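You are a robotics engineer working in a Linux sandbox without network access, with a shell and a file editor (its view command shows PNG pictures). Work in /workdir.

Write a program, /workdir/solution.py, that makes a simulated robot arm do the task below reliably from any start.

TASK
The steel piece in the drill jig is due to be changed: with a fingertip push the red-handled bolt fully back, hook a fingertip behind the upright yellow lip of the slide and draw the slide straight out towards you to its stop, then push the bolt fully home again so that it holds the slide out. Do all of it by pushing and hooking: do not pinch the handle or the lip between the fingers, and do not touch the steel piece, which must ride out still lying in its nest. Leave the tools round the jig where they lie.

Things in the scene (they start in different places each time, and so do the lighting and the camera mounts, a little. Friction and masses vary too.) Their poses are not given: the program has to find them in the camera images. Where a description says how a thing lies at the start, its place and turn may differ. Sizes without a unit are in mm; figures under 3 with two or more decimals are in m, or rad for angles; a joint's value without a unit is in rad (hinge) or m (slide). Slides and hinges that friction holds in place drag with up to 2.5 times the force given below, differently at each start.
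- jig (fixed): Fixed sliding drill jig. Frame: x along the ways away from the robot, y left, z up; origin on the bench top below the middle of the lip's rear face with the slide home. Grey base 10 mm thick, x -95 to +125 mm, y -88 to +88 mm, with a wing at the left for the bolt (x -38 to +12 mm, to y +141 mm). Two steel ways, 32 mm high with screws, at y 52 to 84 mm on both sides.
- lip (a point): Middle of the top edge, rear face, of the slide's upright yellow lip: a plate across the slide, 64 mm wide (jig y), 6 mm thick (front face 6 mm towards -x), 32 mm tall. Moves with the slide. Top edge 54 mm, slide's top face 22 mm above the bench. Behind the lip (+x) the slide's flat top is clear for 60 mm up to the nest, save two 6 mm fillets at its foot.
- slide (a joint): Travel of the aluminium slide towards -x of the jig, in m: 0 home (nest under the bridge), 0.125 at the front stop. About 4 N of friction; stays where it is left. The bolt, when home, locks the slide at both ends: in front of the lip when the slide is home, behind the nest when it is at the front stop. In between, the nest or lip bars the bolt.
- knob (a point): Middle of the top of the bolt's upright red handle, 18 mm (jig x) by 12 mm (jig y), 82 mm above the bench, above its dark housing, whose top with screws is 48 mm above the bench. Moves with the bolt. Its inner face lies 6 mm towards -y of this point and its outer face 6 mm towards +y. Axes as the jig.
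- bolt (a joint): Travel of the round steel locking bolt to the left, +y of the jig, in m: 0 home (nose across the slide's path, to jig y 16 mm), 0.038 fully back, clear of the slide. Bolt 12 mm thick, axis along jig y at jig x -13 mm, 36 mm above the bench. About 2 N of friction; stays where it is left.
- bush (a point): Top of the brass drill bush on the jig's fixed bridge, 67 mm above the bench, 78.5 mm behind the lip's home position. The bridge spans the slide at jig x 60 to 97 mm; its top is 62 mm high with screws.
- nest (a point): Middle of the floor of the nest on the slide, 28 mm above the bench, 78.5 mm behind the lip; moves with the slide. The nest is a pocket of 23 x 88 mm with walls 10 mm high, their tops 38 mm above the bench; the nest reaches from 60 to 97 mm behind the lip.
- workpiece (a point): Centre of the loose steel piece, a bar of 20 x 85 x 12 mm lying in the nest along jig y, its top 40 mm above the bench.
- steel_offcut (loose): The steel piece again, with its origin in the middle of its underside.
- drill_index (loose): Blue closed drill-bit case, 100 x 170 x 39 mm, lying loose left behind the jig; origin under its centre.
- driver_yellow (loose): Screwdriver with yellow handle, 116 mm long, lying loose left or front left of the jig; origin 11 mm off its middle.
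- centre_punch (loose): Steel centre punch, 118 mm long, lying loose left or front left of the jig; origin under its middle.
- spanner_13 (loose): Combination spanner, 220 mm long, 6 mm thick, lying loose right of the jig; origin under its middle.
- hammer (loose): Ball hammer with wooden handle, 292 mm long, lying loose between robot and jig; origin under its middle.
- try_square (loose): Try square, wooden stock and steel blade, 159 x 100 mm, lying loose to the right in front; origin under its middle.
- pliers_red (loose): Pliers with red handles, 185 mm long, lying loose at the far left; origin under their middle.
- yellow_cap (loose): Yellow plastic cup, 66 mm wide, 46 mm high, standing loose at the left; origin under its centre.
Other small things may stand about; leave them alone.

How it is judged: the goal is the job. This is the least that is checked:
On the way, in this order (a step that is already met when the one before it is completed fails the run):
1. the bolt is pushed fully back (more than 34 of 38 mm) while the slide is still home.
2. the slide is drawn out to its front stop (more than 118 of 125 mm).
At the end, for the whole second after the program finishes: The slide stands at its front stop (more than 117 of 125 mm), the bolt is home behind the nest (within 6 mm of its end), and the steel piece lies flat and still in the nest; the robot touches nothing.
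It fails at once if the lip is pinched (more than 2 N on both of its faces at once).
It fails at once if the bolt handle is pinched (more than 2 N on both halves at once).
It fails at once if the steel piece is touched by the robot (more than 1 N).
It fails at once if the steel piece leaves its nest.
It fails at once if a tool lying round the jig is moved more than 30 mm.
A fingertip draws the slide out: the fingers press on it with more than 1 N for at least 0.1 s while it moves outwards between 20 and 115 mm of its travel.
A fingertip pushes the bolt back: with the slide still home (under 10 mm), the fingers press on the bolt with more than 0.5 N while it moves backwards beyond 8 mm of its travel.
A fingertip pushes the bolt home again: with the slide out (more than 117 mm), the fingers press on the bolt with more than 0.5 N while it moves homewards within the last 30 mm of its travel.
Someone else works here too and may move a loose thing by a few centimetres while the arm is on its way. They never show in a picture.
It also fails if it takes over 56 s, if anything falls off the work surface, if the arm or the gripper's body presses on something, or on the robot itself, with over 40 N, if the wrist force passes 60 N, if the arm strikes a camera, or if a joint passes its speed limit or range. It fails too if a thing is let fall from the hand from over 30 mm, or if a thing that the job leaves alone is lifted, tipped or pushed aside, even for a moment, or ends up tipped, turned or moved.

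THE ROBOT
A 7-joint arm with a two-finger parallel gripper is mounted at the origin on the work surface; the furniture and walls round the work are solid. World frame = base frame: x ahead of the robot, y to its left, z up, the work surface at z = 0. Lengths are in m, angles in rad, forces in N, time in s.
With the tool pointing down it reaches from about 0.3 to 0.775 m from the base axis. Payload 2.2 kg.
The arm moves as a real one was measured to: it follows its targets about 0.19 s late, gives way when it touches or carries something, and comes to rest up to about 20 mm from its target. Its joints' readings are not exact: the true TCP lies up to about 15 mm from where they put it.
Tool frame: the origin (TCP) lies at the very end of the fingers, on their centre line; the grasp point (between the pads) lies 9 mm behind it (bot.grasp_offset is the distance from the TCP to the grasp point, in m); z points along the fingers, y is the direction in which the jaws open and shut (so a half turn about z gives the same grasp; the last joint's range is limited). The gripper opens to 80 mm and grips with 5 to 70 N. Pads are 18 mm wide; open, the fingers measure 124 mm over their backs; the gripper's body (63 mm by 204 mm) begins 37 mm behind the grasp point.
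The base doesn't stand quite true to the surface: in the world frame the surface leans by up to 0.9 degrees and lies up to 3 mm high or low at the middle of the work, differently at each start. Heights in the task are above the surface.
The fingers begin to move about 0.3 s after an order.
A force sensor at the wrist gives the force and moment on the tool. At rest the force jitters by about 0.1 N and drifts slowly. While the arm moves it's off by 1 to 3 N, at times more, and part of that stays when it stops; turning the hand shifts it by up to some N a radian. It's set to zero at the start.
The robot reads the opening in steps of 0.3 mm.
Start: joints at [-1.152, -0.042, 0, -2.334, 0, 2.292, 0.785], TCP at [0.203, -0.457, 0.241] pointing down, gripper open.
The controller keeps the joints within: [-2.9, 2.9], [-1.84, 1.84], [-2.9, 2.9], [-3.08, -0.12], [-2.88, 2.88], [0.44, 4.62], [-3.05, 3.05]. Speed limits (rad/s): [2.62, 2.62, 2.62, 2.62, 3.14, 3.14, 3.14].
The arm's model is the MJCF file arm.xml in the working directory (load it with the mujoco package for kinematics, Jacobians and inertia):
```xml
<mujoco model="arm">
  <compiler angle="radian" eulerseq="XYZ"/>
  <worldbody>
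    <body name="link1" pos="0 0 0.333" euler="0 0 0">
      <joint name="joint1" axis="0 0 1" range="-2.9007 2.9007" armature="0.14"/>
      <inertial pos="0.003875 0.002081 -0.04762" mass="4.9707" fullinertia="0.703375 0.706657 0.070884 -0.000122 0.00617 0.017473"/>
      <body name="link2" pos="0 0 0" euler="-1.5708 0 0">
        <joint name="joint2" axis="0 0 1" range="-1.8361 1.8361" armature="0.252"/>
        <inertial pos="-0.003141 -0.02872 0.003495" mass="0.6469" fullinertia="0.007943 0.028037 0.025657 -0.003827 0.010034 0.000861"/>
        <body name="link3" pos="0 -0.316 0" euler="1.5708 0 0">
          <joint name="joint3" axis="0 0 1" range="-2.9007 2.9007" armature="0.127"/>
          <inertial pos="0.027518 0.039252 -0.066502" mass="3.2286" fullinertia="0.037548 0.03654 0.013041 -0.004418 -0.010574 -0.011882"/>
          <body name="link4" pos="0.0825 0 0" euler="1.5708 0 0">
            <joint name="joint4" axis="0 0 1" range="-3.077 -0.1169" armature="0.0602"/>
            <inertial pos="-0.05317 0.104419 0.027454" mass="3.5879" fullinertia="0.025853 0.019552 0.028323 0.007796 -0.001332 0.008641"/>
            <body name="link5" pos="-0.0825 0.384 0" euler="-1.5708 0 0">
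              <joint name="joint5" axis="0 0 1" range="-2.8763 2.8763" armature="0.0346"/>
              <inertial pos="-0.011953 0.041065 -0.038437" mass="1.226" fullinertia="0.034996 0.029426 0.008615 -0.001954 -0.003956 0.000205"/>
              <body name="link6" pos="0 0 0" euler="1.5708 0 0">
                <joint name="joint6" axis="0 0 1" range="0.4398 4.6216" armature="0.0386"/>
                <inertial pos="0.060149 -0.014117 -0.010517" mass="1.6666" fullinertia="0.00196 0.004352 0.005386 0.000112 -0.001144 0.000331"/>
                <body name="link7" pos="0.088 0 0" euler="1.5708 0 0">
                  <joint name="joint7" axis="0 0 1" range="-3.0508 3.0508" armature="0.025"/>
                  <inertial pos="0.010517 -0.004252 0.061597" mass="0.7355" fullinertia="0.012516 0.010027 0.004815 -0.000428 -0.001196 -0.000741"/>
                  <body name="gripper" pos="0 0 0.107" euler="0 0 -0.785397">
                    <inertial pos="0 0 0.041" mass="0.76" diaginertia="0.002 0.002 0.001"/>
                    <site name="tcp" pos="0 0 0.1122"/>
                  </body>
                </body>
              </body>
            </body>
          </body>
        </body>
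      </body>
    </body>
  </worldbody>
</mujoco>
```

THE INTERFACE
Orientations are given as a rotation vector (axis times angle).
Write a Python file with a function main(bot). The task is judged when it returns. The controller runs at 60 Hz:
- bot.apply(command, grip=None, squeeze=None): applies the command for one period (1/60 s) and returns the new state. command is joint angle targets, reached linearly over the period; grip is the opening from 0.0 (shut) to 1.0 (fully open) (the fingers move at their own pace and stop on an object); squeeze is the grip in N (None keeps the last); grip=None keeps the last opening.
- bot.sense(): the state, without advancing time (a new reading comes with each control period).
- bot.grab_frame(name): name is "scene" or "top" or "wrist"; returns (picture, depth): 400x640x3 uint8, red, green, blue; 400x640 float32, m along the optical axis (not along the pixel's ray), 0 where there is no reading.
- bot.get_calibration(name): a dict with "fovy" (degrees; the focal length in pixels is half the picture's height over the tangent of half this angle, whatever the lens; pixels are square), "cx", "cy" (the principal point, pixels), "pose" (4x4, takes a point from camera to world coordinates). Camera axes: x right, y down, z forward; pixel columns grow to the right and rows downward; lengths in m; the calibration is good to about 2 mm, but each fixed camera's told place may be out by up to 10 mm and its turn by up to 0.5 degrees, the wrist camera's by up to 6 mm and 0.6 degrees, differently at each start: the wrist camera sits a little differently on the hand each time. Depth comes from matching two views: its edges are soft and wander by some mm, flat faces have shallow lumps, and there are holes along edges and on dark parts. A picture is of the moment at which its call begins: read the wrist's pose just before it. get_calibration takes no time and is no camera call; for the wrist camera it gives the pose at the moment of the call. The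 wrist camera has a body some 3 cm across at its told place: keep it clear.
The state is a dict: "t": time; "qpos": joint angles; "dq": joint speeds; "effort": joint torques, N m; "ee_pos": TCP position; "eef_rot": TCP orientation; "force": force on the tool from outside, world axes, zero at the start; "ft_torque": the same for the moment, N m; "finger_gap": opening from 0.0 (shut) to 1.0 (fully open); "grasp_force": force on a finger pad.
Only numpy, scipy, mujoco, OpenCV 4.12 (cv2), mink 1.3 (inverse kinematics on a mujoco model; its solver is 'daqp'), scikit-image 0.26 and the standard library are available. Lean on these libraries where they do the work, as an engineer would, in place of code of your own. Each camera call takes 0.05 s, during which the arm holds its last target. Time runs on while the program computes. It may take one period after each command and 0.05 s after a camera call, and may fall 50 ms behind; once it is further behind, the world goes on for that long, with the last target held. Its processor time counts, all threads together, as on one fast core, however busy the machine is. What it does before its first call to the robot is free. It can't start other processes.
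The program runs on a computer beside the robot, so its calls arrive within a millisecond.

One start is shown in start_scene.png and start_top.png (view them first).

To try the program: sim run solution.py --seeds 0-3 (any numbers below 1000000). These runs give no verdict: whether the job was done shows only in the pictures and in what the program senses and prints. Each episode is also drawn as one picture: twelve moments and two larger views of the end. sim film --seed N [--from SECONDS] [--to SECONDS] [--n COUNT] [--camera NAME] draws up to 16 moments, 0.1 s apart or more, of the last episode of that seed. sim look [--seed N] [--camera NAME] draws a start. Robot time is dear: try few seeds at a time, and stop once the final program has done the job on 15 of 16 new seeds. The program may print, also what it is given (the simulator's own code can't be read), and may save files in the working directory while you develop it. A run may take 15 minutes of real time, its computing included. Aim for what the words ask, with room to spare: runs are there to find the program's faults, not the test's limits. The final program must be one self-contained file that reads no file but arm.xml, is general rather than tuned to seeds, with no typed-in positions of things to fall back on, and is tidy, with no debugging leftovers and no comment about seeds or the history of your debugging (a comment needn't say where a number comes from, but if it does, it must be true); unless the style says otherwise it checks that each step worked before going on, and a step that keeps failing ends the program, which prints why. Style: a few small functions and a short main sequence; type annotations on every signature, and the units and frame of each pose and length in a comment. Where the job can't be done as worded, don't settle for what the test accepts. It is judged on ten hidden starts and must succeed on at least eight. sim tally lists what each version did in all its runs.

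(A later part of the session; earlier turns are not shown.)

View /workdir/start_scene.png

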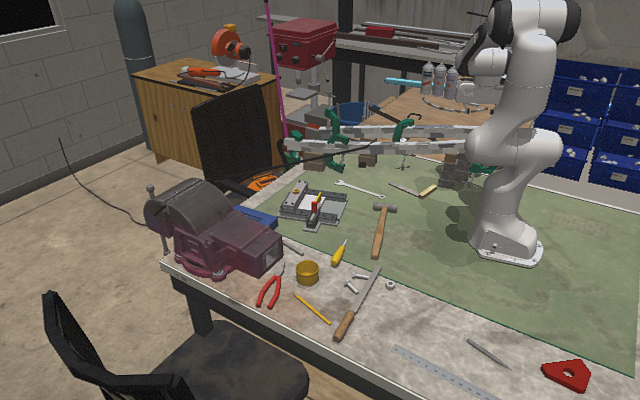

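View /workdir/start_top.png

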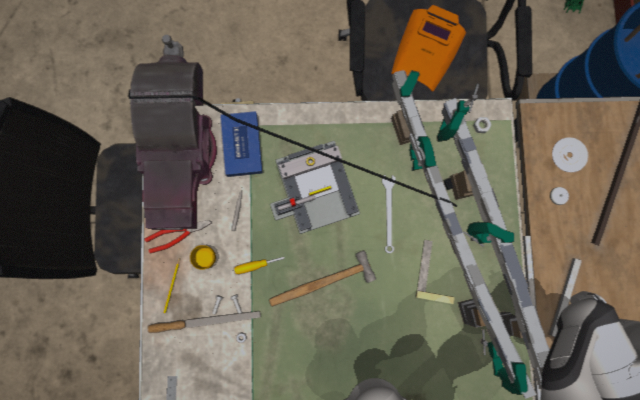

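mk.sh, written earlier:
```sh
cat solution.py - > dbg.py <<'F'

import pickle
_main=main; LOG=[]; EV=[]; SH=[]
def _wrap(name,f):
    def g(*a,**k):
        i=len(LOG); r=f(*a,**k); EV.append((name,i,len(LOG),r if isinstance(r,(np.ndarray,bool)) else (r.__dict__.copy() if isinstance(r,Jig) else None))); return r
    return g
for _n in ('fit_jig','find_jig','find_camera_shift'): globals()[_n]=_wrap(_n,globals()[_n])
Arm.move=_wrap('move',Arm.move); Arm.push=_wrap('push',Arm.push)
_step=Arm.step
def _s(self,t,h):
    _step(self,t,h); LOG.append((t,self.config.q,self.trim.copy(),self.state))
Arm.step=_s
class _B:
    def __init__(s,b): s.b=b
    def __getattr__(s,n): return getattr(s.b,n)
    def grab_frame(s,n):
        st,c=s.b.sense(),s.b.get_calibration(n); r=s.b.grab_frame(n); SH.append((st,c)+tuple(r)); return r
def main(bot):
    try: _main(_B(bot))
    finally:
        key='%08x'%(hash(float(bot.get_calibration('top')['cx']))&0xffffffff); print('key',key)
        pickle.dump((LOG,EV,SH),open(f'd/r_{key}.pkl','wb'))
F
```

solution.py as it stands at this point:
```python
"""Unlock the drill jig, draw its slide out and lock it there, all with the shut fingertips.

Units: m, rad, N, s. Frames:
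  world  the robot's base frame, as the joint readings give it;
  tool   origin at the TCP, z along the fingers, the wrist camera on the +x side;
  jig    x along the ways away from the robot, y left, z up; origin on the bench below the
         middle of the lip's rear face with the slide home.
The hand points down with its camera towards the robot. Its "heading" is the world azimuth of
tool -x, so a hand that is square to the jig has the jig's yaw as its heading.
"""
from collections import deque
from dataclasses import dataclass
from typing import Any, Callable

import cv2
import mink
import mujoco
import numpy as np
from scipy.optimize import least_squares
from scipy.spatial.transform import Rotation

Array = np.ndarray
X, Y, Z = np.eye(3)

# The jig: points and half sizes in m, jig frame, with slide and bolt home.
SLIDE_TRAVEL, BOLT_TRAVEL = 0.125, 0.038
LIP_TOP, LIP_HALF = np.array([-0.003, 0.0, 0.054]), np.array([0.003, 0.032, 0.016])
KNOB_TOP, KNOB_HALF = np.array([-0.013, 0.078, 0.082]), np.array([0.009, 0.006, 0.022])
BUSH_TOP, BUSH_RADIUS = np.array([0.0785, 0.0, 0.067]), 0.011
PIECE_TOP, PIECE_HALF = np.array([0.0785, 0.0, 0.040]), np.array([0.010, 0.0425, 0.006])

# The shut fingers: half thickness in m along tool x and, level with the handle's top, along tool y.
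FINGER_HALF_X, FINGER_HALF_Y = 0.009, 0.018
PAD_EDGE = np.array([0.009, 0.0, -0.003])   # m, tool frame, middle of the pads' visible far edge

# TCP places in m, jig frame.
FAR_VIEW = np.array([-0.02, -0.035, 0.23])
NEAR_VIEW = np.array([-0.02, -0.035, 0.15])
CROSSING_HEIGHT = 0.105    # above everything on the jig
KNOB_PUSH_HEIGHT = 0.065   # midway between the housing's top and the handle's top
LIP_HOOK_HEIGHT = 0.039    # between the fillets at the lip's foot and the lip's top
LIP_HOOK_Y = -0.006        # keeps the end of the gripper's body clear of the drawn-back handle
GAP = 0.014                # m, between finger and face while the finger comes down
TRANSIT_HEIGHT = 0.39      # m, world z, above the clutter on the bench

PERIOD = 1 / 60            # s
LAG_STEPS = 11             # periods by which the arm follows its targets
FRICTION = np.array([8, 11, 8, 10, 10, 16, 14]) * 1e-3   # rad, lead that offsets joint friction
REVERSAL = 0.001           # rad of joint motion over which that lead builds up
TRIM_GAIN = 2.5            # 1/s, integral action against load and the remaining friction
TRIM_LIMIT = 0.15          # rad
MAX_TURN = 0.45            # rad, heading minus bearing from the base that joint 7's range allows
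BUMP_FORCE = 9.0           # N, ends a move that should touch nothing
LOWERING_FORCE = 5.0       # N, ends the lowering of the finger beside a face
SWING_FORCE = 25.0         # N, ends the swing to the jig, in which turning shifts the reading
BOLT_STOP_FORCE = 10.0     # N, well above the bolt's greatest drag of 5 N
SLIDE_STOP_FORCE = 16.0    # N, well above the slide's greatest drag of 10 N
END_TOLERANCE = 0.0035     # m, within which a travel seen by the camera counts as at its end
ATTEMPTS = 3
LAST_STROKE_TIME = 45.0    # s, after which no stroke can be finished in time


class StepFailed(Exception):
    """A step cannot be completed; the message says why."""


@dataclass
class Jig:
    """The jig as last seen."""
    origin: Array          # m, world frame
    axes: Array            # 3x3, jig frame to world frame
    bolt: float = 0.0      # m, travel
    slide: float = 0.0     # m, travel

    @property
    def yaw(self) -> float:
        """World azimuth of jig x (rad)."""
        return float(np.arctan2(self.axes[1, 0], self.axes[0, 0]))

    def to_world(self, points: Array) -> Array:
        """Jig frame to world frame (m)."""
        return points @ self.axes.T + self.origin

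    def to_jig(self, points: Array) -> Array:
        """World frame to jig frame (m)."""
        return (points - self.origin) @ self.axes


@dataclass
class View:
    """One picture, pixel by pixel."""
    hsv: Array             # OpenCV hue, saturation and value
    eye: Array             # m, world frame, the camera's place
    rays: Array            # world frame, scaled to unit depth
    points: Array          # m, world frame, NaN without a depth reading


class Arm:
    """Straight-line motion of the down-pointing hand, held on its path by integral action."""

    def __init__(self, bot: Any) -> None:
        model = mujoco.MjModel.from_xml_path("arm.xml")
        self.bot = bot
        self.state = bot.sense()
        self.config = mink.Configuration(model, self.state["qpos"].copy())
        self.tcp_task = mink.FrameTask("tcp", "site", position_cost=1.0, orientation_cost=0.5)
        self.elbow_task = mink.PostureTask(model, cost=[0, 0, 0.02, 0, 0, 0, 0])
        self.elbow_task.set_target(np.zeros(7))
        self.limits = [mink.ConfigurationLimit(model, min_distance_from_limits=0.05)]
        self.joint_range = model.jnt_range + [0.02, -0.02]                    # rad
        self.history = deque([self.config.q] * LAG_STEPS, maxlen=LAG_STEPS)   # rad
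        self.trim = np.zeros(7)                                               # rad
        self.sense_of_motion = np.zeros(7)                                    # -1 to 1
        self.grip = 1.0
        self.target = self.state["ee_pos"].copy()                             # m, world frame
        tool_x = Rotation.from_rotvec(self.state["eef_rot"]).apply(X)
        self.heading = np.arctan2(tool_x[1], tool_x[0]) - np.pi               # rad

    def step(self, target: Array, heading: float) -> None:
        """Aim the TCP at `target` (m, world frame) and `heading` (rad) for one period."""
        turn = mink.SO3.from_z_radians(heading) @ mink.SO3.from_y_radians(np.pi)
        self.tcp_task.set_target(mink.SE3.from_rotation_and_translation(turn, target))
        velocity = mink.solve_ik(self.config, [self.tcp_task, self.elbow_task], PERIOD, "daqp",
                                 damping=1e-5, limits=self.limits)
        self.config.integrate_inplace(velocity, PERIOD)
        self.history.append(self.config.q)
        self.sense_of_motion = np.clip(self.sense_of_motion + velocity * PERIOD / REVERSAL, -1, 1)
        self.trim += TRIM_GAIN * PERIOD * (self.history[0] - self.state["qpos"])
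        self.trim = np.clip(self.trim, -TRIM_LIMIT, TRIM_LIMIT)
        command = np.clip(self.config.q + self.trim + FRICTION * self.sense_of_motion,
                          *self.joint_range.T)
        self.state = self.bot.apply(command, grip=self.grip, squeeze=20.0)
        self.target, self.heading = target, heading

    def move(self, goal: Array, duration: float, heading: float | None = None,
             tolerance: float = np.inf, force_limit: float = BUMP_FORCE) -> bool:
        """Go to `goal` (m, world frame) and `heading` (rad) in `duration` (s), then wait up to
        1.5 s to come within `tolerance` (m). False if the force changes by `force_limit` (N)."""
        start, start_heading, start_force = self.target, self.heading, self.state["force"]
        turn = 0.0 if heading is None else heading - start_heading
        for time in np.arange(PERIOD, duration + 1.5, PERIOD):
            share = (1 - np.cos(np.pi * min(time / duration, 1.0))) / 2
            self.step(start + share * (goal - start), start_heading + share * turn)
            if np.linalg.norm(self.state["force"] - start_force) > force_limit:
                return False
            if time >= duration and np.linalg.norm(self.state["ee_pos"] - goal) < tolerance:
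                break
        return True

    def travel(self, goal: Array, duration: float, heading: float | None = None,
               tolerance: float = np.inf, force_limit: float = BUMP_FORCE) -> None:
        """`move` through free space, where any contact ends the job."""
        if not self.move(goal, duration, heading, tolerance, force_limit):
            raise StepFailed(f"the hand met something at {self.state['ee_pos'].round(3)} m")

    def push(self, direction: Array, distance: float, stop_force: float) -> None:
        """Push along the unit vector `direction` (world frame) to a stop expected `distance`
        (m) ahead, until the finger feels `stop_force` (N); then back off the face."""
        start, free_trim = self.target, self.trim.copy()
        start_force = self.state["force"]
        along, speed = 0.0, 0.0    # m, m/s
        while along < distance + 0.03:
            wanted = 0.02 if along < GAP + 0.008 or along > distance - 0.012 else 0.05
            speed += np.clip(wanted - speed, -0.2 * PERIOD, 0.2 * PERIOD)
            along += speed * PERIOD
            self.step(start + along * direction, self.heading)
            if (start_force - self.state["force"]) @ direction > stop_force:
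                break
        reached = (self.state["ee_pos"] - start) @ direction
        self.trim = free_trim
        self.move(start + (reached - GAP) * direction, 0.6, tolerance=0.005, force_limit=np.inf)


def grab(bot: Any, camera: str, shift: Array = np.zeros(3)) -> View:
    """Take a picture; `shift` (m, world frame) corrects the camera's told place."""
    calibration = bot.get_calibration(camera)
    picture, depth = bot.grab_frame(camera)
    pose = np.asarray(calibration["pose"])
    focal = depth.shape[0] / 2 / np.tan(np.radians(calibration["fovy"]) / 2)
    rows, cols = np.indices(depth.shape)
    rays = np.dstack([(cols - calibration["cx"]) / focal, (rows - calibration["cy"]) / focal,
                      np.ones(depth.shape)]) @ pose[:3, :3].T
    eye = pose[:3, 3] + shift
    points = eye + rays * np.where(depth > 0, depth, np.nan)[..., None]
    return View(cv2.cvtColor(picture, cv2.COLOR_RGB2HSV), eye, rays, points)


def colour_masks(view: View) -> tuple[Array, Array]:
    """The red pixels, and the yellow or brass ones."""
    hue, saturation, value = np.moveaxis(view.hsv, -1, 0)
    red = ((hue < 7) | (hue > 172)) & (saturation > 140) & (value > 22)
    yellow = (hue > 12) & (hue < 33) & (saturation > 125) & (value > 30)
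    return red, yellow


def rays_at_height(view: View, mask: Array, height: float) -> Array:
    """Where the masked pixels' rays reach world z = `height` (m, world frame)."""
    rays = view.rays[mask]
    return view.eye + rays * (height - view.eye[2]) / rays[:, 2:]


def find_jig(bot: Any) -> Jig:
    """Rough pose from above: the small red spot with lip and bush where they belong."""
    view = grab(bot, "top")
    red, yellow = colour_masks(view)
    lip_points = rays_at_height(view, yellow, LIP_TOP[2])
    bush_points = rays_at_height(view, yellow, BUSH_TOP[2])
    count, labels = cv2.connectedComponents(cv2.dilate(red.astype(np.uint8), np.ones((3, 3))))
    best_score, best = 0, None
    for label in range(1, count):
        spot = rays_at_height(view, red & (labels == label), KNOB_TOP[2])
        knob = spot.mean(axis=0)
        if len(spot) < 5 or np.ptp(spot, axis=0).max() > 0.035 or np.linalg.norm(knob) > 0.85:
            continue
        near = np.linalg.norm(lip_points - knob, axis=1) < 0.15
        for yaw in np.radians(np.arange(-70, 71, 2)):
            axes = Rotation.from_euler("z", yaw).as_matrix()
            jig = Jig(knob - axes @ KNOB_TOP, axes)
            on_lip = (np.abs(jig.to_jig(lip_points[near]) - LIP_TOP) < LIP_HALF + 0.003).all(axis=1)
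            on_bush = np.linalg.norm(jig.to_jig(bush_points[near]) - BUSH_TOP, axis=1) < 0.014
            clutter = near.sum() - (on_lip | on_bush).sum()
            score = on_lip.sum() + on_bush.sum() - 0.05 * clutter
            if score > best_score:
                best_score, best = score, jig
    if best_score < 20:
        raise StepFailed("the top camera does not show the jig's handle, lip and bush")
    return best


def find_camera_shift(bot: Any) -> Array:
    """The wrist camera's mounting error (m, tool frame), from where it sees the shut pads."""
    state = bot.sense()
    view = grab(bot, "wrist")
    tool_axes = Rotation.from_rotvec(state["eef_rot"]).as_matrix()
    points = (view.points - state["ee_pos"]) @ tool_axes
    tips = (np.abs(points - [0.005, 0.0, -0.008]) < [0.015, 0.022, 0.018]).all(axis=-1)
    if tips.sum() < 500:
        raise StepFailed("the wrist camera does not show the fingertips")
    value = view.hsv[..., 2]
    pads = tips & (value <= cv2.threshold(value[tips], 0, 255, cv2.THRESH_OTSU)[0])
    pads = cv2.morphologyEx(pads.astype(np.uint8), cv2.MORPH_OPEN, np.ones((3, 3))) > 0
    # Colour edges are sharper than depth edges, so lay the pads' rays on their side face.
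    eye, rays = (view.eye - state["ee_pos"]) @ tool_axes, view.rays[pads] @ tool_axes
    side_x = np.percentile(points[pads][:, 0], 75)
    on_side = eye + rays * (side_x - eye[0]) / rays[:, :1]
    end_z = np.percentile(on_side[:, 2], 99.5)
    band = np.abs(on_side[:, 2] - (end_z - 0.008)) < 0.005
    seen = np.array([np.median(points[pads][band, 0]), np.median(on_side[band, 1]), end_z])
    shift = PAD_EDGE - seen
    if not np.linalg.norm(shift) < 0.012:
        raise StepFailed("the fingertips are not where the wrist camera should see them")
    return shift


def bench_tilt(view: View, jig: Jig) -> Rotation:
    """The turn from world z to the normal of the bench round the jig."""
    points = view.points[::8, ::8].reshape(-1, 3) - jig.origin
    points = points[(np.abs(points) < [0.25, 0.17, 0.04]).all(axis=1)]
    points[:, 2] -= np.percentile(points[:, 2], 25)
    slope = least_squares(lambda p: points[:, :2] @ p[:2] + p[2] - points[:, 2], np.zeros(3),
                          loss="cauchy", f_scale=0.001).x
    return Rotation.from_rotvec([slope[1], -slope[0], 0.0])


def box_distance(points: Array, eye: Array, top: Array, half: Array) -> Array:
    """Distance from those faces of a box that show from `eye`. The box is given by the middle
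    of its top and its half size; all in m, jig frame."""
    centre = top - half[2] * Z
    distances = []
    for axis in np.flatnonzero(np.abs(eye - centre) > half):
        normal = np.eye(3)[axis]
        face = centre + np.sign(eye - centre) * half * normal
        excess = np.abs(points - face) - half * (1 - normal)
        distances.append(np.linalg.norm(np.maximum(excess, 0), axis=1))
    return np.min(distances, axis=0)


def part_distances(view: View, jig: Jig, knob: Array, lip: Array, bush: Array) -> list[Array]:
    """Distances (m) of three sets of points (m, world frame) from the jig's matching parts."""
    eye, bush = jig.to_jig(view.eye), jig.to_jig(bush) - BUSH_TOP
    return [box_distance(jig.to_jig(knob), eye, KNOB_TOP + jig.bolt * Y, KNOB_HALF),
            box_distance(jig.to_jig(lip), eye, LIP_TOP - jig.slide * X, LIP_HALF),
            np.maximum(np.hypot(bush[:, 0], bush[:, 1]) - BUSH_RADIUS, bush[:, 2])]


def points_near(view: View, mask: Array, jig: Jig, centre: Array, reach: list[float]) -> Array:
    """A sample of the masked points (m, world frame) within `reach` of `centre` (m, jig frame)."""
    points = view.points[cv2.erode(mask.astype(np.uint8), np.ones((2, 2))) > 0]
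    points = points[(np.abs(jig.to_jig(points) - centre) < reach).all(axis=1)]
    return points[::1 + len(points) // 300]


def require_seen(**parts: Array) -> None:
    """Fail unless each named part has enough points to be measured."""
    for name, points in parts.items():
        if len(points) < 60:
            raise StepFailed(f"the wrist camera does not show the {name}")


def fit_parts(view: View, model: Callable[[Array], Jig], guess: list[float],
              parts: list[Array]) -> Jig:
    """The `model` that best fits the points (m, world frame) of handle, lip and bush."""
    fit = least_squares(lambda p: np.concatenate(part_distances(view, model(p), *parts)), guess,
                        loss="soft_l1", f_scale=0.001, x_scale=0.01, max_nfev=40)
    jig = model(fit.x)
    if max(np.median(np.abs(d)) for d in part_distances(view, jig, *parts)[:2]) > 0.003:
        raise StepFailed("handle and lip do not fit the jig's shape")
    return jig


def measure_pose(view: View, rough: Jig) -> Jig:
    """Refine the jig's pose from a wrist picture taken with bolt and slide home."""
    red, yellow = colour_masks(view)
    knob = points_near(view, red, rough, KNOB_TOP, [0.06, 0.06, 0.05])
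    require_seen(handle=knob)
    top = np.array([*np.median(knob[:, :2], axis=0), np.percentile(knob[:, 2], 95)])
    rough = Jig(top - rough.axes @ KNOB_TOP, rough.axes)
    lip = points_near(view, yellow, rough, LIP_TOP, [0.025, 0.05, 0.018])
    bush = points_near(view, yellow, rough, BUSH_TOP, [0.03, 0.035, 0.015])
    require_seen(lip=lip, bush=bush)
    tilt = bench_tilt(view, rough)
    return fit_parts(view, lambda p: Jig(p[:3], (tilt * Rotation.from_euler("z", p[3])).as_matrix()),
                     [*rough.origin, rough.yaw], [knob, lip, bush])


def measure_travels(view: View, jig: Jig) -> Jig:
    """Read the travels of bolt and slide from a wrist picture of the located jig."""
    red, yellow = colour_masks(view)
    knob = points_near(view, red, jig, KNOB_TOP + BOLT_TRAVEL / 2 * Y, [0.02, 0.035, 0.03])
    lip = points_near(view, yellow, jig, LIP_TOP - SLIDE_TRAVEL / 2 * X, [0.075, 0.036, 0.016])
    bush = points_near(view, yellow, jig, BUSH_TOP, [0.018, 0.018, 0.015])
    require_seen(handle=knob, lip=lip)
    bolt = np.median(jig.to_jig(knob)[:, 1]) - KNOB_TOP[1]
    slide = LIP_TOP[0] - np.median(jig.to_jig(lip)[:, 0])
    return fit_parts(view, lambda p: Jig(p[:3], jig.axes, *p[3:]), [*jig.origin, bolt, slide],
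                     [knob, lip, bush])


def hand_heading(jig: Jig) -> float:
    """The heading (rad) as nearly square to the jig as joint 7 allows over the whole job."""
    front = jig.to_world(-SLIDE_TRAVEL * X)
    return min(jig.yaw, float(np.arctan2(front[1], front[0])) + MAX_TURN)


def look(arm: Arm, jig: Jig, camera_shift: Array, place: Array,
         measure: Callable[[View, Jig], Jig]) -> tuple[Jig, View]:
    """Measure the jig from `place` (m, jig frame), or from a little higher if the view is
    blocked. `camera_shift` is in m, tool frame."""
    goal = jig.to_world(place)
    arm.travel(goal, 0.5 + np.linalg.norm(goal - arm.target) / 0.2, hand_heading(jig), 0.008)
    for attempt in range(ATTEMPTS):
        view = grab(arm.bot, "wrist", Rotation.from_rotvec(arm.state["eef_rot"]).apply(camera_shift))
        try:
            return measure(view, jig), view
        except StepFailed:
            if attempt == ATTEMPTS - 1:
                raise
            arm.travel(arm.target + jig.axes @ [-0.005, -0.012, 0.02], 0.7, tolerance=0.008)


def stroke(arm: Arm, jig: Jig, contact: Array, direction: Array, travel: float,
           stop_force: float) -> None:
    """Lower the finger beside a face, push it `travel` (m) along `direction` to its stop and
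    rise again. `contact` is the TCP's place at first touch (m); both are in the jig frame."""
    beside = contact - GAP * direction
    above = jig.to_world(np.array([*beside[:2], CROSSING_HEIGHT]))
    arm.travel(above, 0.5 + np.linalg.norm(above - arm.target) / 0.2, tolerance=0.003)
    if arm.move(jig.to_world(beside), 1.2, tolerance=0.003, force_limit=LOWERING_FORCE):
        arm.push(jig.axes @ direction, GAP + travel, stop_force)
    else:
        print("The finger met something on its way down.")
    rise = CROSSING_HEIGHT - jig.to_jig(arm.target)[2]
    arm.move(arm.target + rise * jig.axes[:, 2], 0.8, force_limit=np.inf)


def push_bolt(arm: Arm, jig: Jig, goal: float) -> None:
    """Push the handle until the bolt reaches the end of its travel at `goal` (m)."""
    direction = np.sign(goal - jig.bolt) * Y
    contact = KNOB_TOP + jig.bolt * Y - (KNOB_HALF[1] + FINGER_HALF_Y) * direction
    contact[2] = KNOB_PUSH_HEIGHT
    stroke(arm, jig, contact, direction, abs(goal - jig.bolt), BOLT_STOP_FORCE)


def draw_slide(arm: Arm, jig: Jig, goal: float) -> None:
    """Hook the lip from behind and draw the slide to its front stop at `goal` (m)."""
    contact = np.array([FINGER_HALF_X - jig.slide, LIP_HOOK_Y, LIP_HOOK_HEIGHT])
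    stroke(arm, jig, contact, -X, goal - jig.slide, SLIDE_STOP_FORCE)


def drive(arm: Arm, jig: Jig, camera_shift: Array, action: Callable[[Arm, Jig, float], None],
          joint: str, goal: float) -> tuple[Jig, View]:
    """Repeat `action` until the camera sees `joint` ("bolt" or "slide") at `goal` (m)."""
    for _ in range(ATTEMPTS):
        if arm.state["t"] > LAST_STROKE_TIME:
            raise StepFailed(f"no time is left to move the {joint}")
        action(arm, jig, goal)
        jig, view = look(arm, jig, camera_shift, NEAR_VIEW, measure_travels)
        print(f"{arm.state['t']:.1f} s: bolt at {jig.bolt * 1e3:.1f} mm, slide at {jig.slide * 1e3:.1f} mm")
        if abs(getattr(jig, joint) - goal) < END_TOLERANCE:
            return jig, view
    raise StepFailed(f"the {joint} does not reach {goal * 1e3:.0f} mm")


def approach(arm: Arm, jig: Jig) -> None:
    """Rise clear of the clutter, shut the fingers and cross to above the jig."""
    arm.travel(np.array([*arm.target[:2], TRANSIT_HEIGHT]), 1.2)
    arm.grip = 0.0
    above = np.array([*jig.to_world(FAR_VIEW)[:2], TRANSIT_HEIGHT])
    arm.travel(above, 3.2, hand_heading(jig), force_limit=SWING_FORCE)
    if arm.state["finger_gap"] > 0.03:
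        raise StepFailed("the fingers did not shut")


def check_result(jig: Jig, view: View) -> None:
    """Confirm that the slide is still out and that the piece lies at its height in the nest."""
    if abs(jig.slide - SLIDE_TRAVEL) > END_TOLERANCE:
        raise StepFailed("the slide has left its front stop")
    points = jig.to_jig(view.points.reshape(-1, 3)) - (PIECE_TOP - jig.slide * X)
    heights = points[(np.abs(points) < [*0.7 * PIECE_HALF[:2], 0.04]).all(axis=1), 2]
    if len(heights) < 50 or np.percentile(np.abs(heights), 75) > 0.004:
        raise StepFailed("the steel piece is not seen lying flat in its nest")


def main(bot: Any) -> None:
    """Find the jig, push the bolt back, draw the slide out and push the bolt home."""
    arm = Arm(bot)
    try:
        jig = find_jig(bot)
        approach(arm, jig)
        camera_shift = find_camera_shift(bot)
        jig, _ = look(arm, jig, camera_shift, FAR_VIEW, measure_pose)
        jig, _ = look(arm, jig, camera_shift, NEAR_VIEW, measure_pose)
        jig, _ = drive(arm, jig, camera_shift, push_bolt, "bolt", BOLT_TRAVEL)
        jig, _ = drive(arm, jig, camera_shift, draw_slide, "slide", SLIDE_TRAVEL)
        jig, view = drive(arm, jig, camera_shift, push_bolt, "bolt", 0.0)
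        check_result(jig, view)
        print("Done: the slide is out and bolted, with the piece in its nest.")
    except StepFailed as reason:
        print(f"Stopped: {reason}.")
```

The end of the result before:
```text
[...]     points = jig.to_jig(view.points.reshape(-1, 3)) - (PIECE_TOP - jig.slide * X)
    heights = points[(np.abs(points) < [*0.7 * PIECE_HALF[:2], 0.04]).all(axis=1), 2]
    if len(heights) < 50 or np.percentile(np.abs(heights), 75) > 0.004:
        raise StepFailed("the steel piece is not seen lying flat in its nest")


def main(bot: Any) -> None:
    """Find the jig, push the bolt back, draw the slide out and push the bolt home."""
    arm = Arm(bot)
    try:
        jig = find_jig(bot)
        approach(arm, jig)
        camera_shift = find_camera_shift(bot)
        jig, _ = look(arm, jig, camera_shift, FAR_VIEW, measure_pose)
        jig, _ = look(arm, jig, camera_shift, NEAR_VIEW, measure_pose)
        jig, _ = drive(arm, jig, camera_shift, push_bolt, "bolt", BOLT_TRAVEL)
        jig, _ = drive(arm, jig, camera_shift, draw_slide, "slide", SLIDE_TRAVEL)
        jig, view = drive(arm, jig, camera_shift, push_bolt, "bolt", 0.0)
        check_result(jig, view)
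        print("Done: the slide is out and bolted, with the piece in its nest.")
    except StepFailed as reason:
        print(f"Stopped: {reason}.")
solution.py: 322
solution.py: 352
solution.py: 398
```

```bash
cd /workdir; python - <<'E'
s=open('solution.py').read()
def rep(a,b):
    global s
    assert s.count(a)==1,a
    s=s.replace(a,b)
rep("with slide and bolt home.\nSLIDE","with slide and bolt home.\n# The handle's y and the bush's radius are measured from wrist pictures.\nSLIDE")
rep('''    return fit_parts(view, lambda p: Jig(p[:3], (tilt * Rotation.from_euler("z", p[3])).as_matrix()),
''','''    return fit_parts(view,
                     lambda p: Jig(p[:3], (tilt * Rotation.from_euler("z", p[3])).as_matrix()),
''')
rep('''        view = grab(arm.bot, "wrist", Rotation.from_rotvec(arm.state["eef_rot"]).apply(camera_shift))
''','''        shift = Rotation.from_rotvec(arm.state["eef_rot"]).apply(camera_shift)   # m, world frame
        view = grab(arm.bot, "wrist", shift)
''')
rep('''bolt at {jig.bolt * 1e3:.1f} mm, slide at''','''bolt at {jig.bolt * 1e3:.1f} mm, "
              f"slide at''')
rep("            wanted = 0.02 if","            # Slow (m/s) for the first touch and for the stop, faster in between.\n            wanted = 0.02 if")
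rep('''until the camera sees `joint` ("bolt" or "slide") at `goal` (m)."""''','''until the camera sees `joint` ("bolt" or "slide") at `goal` (m).
    `camera_shift` is in m, tool frame."""''')
rep("    best_score, best = 0, None\n","    best_score, best = 0.0, None   # yellow pixels that the best pose explains\n")
open('solution.py','w').write(s)
E
sim run solution.py --seeds 100-107
```

```text
seed 100: ran (40.72 s)
  peaks (forces smoothed over 0.04 s; joint_speed as a share of its limit): {'wrist_N': 16.63, 'joint_speed': 0.46}
  printed:
    16.4 s: bolt at 37.5 mm, slide at -0.6 mm
    29.1 s: bolt at 37.9 mm, slide at 125.0 mm
    39.4 s: bolt at -0.2 mm, slide at 125.1 mm
    Done: the slide is out and bolted, with the piece in its nest.
seed 101: ran (41.57 s)
  peaks (forces smoothed over 0.04 s; joint_speed as a share of its limit): {'wrist_N': 16.65, 'joint_speed': 0.42}
  printed:
    16.6 s: bolt at 37.3 mm, slide at -0.7 mm
    29.2 s: bolt at 37.6 mm, slide at 124.5 mm
    40.2 s: bolt at -0.2 mm, slide at 124.8 mm
    Done: the slide is out and bolted, with the piece in its nest.
seed 102: ran (39.85 s)
  peaks (forces smoothed over 0.04 s; joint_speed as a share of its limit): {'wrist_N': 17.98, 'joint_speed': 0.41}
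  printed:
    16.2 s: bolt at 36.5 mm, slide at -1.1 mm
    28.4 s: bolt at 37.4 mm, slide at 124.5 mm
    38.5 s: bolt at -0.8 mm, slide at 124.6 mm
    Done: the slide is out and bolted, with the piece in its nest.
seed 103: ran (40.28 s)
  peaks (forces smoothed over 0.04 s; joint_speed as a share of its limit): {'wrist_N': 17.22, 'joint_speed': 0.42}
  printed:
    16.2 s: bolt at 36.5 mm, slide at -3.0 mm
    28.7 s: bolt at 37.8 mm, slide at 124.6 mm
    38.9 s: bolt at 0.4 mm, slide at 125.2 mm
    Done: the slide is out and bolted, with the piece in its nest.
seed 104: ran (39.08 s)
  peaks (forces smoothed over 0.04 s; joint_speed as a share of its limit): {'wrist_N': 16.95, 'joint_speed': 0.43}
  printed:
    16.6 s: bolt at 37.1 mm, slide at -0.3 mm
    27.5 s: bolt at 36.9 mm, slide at 124.8 mm
    37.7 s: bolt at -0.6 mm, slide at 124.9 mm
    Done: the slide is out and bolted, with the piece in its nest.
seed 105: ran (39.97 s)
  peaks (forces smoothed over 0.04 s; joint_speed as a share of its limit): {'wrist_N': 17.57, 'joint_speed': 0.41}
  printed:
    16.3 s: bolt at 38.7 mm, slide at -0.4 mm
    28.5 s: bolt at 38.7 mm, slide at 125.5 mm
    38.6 s: bolt at 0.3 mm, slide at 125.6 mm
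    Done: the slide is out and bolted, with the piece in its nest.
seed 106: ran (40.22 s)
  peaks (forces smoothed over 0.04 s; joint_speed as a share of its limit): {'wrist_N': 16.8, 'joint_speed': 0.45}
  printed:
    16.3 s: bolt at 38.2 mm, slide at -0.1 mm
    28.9 s: bolt at 38.4 mm, slide at 125.5 mm
    38.9 s: bolt at 0.8 mm, slide at 125.8 mm
    Done: the slide is out and bolted, with the piece in its nest.
seed 107: ran (41.02 s)
  peaks (forces smoothed over 0.04 s; joint_speed as a share of its limit): {'wrist_N': 16.67, 'joint_speed': 0.53}
  printed:
    16.6 s: bolt at 36.2 mm, slide at -0.8 mm
    28.8 s: bolt at 36.8 mm, slide at 124.0 mm
    39.7 s: bolt at -1.0 mm, slide at 124.2 mm
    Done: the slide is out and bolted, with the piece in its nest.
seed 100 drawn, picture: /workdir/pics/film_26_100.png
seed 101 drawn, picture: /workdir/pics/film_26_101.png
seed 102 drawn, picture: /workdir/pics/film_26_102.png
seed 103 drawn, picture: /workdir/pics/film_26_103.png
seed 104 drawn, picture: /workdir/pics/film_26_104.png
seed 105 drawn, picture: /workdir/pics/film_26_105.png
seed 106 drawn, picture: /workdir/pics/film_26_106.png
seed 107 drawn, picture: /workdir/pics/film_26_107.png
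8 run
```

```bash
cd /workdir; sim run solution.py --seeds 108-115; python -c "
import cv2,numpy as np,glob
ims=[cv2.imread(glob.glob(f'pics/film_*_{s}.png')[0]) for s in range(100,116)]
w=[cv2.resize(i[675:,:600],(400,300),interpolation=cv2.INTER_AREA) for i in ims]
cv2.imwrite('m.png',np.vstack([np.hstack(w[i:i+4]) for i in range(0,16,4)]))
w=[np.hstack([cv2.resize(cv2.imread(glob.glob(f'pics/film_*_{s}.png')[0])[y:y+120,70:250],(270,180),interpolation=cv2.INTER_CUBIC) if k==0 else cv2.resize(cv2.imread(glob.glob(f'pics/film_*_{s}.png')[0])[y+450:y+570,970:1150],(270,180),interpolation=cv2.INTER_CUBIC) for k,y in ((0,75),(1,75))]) for s in range(100,116)]
w+= [np.zeros_like(w[0])]*2
cv2.imwrite('m2.png',np.vstack([np.hstack(w[i:i+3]) for i in range(0,18,3)]))
"; sim tally
```

View /workdir/m.png

View /workdir/m2.png

```text
seed 108: ran (40.87 s)
  peaks (forces smoothed over 0.04 s; joint_speed as a share of its limit): {'wrist_N': 18.45, 'joint_speed': 0.44}
  printed:
    16.4 s: bolt at 37.9 mm, slide at -1.2 mm
    28.9 s: bolt at 37.7 mm, slide at 126.0 mm
    39.5 s: bolt at 0.0 mm, slide at 125.9 mm
    Done: the slide is out and bolted, with the piece in its nest.
seed 109: ran (40.25 s)
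  peaks (forces smoothed over 0.04 s; joint_speed as a share of its limit): {'wrist_N': 17.64, 'joint_speed': 0.39}
  printed:
    16.3 s: bolt at 36.2 mm, slide at -1.1 mm
    28.8 s: bolt at 37.0 mm, slide at 123.9 mm
    38.9 s: bolt at -1.1 mm, slide at 123.9 mm
    Done: the slide is out and bolted, with the piece in its nest.
seed 110: ran (40.27 s)
  peaks (forces smoothed over 0.04 s; joint_speed as a share of its limit): {'wrist_N': 17.71, 'joint_speed': 0.45}
  printed:
    16.4 s: bolt at 37.5 mm, slide at -1.2 mm
    28.8 s: bolt at 37.2 mm, slide at 124.1 mm
    38.9 s: bolt at -0.8 mm, slide at 124.1 mm
    Done: the slide is out and bolted, with the piece in its nest.
seed 111: ran (37.63 s)
  peaks (forces smoothed over 0.04 s; joint_speed as a share of its limit): {'wrist_N': 18.21, 'joint_speed': 0.52}
  printed:
    14.8 s: bolt at 38.0 mm, slide at -0.3 mm
    27.2 s: bolt at 37.9 mm, slide at 125.4 mm
    36.3 s: bolt at -0.3 mm, slide at 125.2 mm
    Done: the slide is out and bolted, with the piece in its nest.
seed 112: ran (37.2 s)
  peaks (forces smoothed over 0.04 s; joint_speed as a share of its limit): {'wrist_N': 16.83, 'joint_speed': 0.5}
  printed:
    14.5 s: bolt at 38.7 mm, slide at -0.7 mm
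    26.9 s: bolt at 38.3 mm, slide at 124.9 mm
    35.9 s: bolt at 0.6 mm, slide at 124.7 mm
    Done: the slide is out and bolted, with the piece in its nest.
seed 113: ran (39.98 s)
  peaks (forces smoothed over 0.04 s; joint_speed as a share of its limit): {'wrist_N': 18.12, 'joint_speed': 0.43}
  printed:
    16.2 s: bolt at 37.4 mm, slide at -0.9 mm
    28.5 s: bolt at 37.6 mm, slide at 124.1 mm
    38.6 s: bolt at -0.6 mm, slide at 124.5 mm
    Done: the slide is out and bolted, with the piece in its nest.
seed 114: ran (38.95 s)
  peaks (forces smoothed over 0.04 s; joint_speed as a share of its limit): {'wrist_N': 17.94, 'joint_speed': 0.5}
  printed:
    15.9 s: bolt at 37.2 mm, slide at -1.4 mm
    28.5 s: bolt at 37.1 mm, slide at 124.4 mm
    37.6 s: bolt at -0.4 mm, slide at 124.4 mm
    Done: the slide is out and bolted, with the piece in its nest.
seed 115: ran (37.4 s)
  peaks (forces smoothed over 0.04 s; joint_speed as a share of its limit): {'wrist_N': 17.18, 'joint_speed': 0.52}
  printed:
    14.9 s: bolt at 37.8 mm, slide at -0.7 mm
    27.3 s: bolt at 37.4 mm, slide at 125.3 mm
    36.0 s: bolt at -1.5 mm, slide at 125.5 mm
    Done: the slide is out and bolted, with the piece in its nest.
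seed 108 drawn, picture: /workdir/pics/film_34_108.png
seed 109 drawn, picture: /workdir/pics/film_34_109.png
seed 110 drawn, picture: /workdir/pics/film_34_110.png
seed 111 drawn, picture: /workdir/pics/film_34_111.png
seed 112 drawn, picture: /workdir/pics/film_34_112.png
seed 113 drawn, picture: /workdir/pics/film_34_113.png
seed 114 drawn, picture: /workdir/pics/film_34_114.png
seed 115 drawn, picture: /workdir/pics/film_34_115.png
8 run
version 1, cap.py: 1 runs, on seeds 1; peak wrist force 0 N, highest fall 0 mm, largest shift of a thing to be left alone 0 mm
version 2, cap2.py: 1 runs, on seeds 1; peak wrist force 1 N, highest fall 0 mm, largest shift of a thing to be left alone 0 mm
version 3, cap3.py: 1 runs, on seeds 1; peak wrist force 1 N, highest fall 0 mm, largest shift of a thing to be left alone 0 mm
version 4, dbg.py: 1 runs, on seeds 1; peak wrist force 15 N, highest fall 0 mm, largest shift of a thing to be left alone 0 mm
version 5, dbg.py: 4 runs, on seeds 6,13,26-27; peak wrist force 19 N, highest fall 0 mm, largest shift of a thing to be left alone 0 mm
version 6, touch.py: 3 runs, on seeds 1,6,13; peak wrist force 11 N, highest fall 0 mm, largest shift of a thing to be left alone 0 mm
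version 7, dbg.py: 4 runs, on seeds 9,13,26-27; peak wrist force 19 N, highest fall 0 mm, largest shift of a thing to be left alone 0 mm
version 8, dbg.py: 3 runs, on seeds 13,26-27; peak wrist force 18 N, highest fall 0 mm, largest shift of a thing to be left alone 0 mm
version 9, solution.py as it stands: 16 runs, on seeds 100-115; peak wrist force 18 N, highest fall 0 mm, largest shift of a thing to be left alone 0 mm
```

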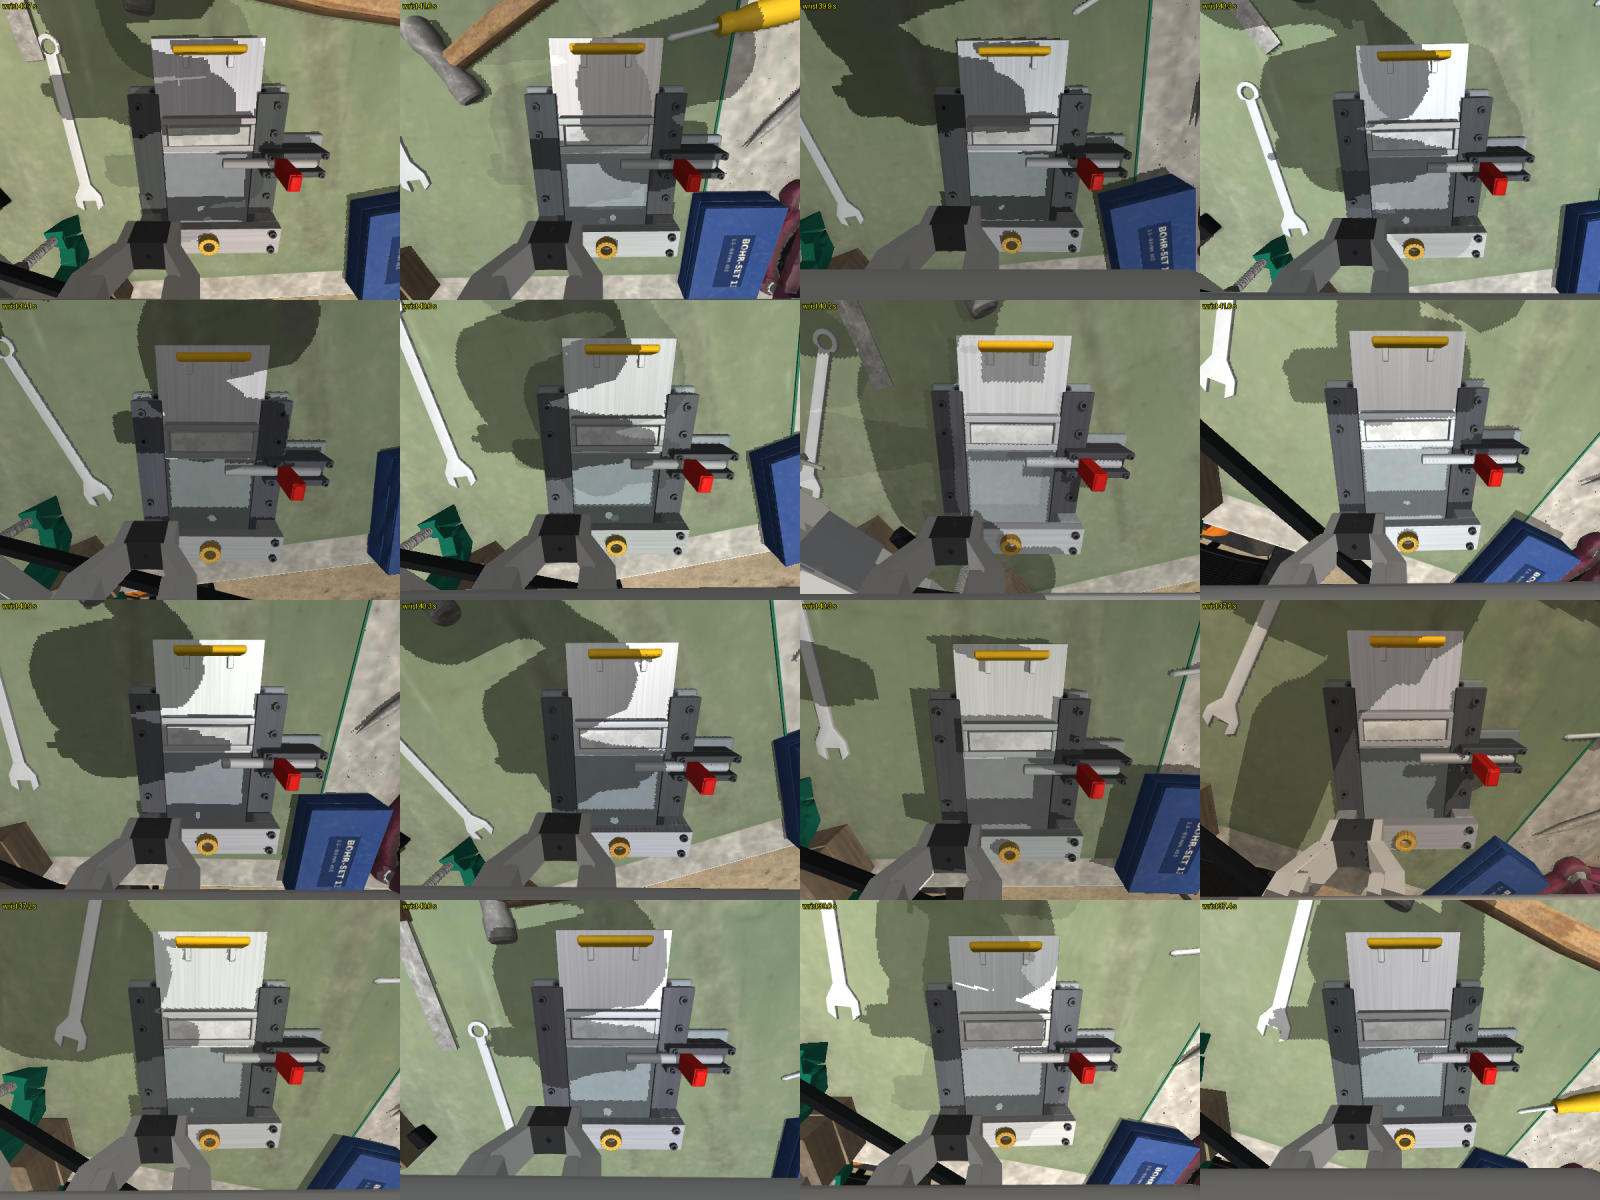

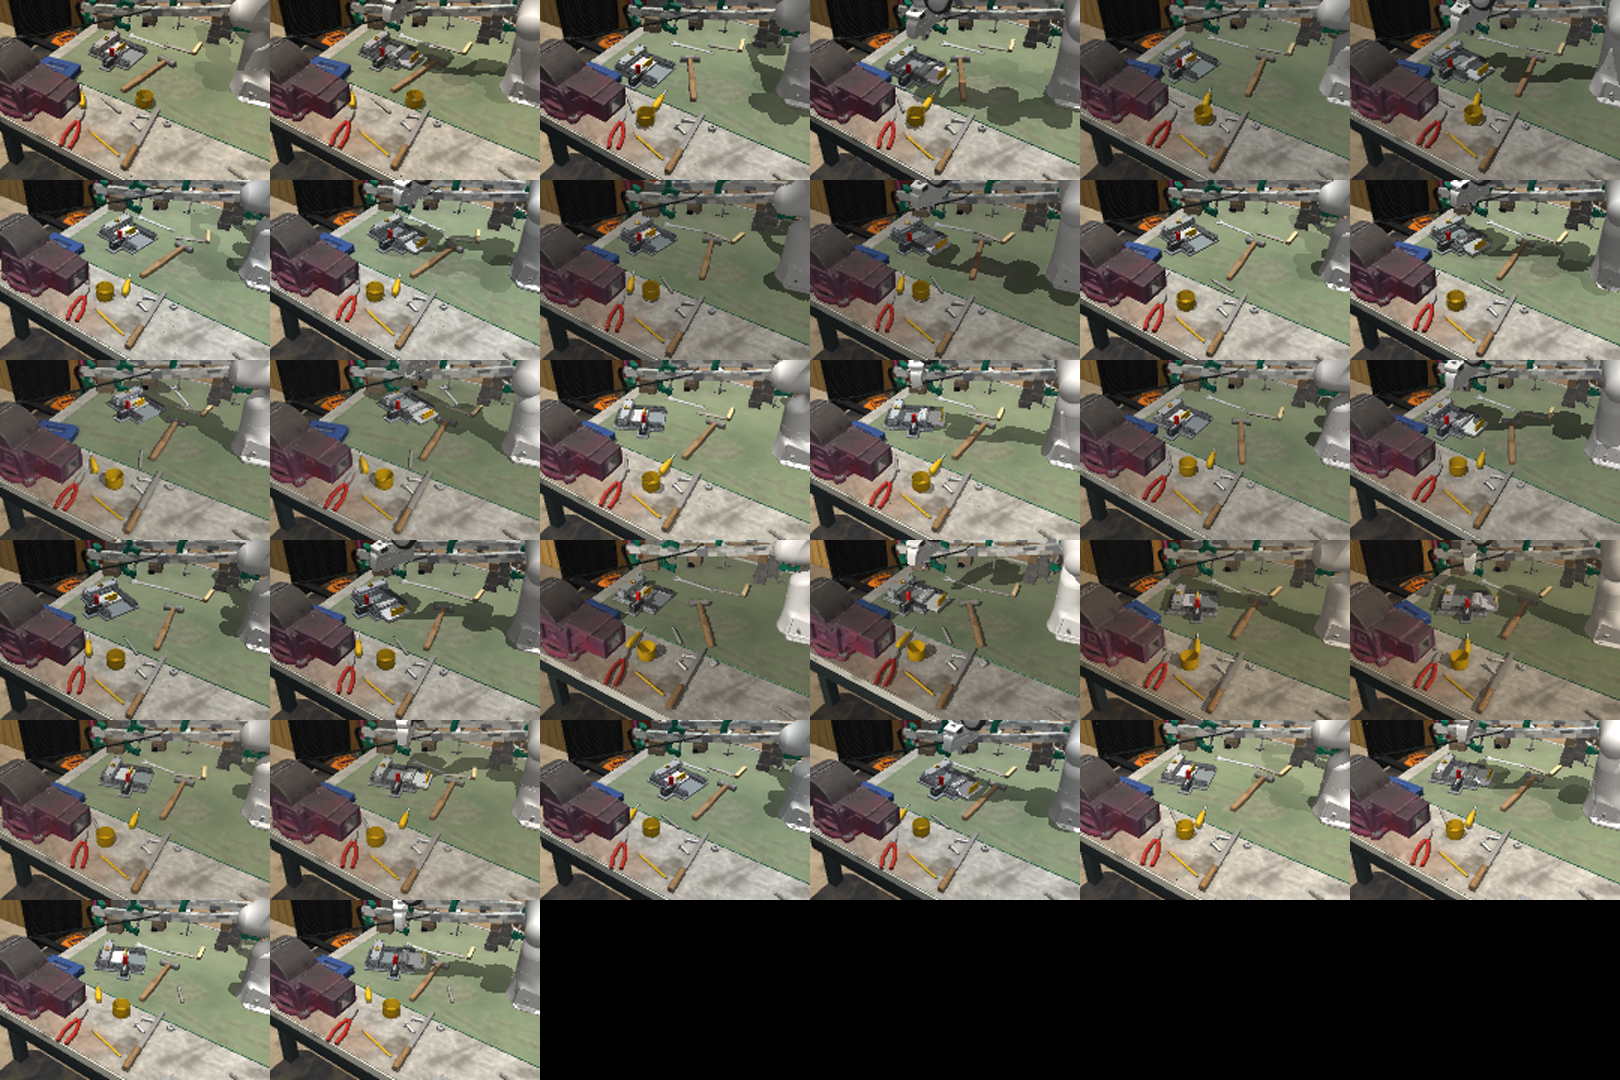

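```bash
cd /workdir; rm -rf a.py an.py cap*.py clr.py dbg.py fr.py mk.sh off*.py t.py touch.py v.py m.png m2.png o.txt looks.txt d __pycache__; ls; sim tally | tail -1
```

```text
arm.xml
pics
solution.py
start_scene.png
start_top.png
version 9, solution.py as it stands: 16 runs, on seeds 100-115; peak wrist force 18 N, highest fall 0 mm, largest shift of a thing to be left alone 0 mm
```

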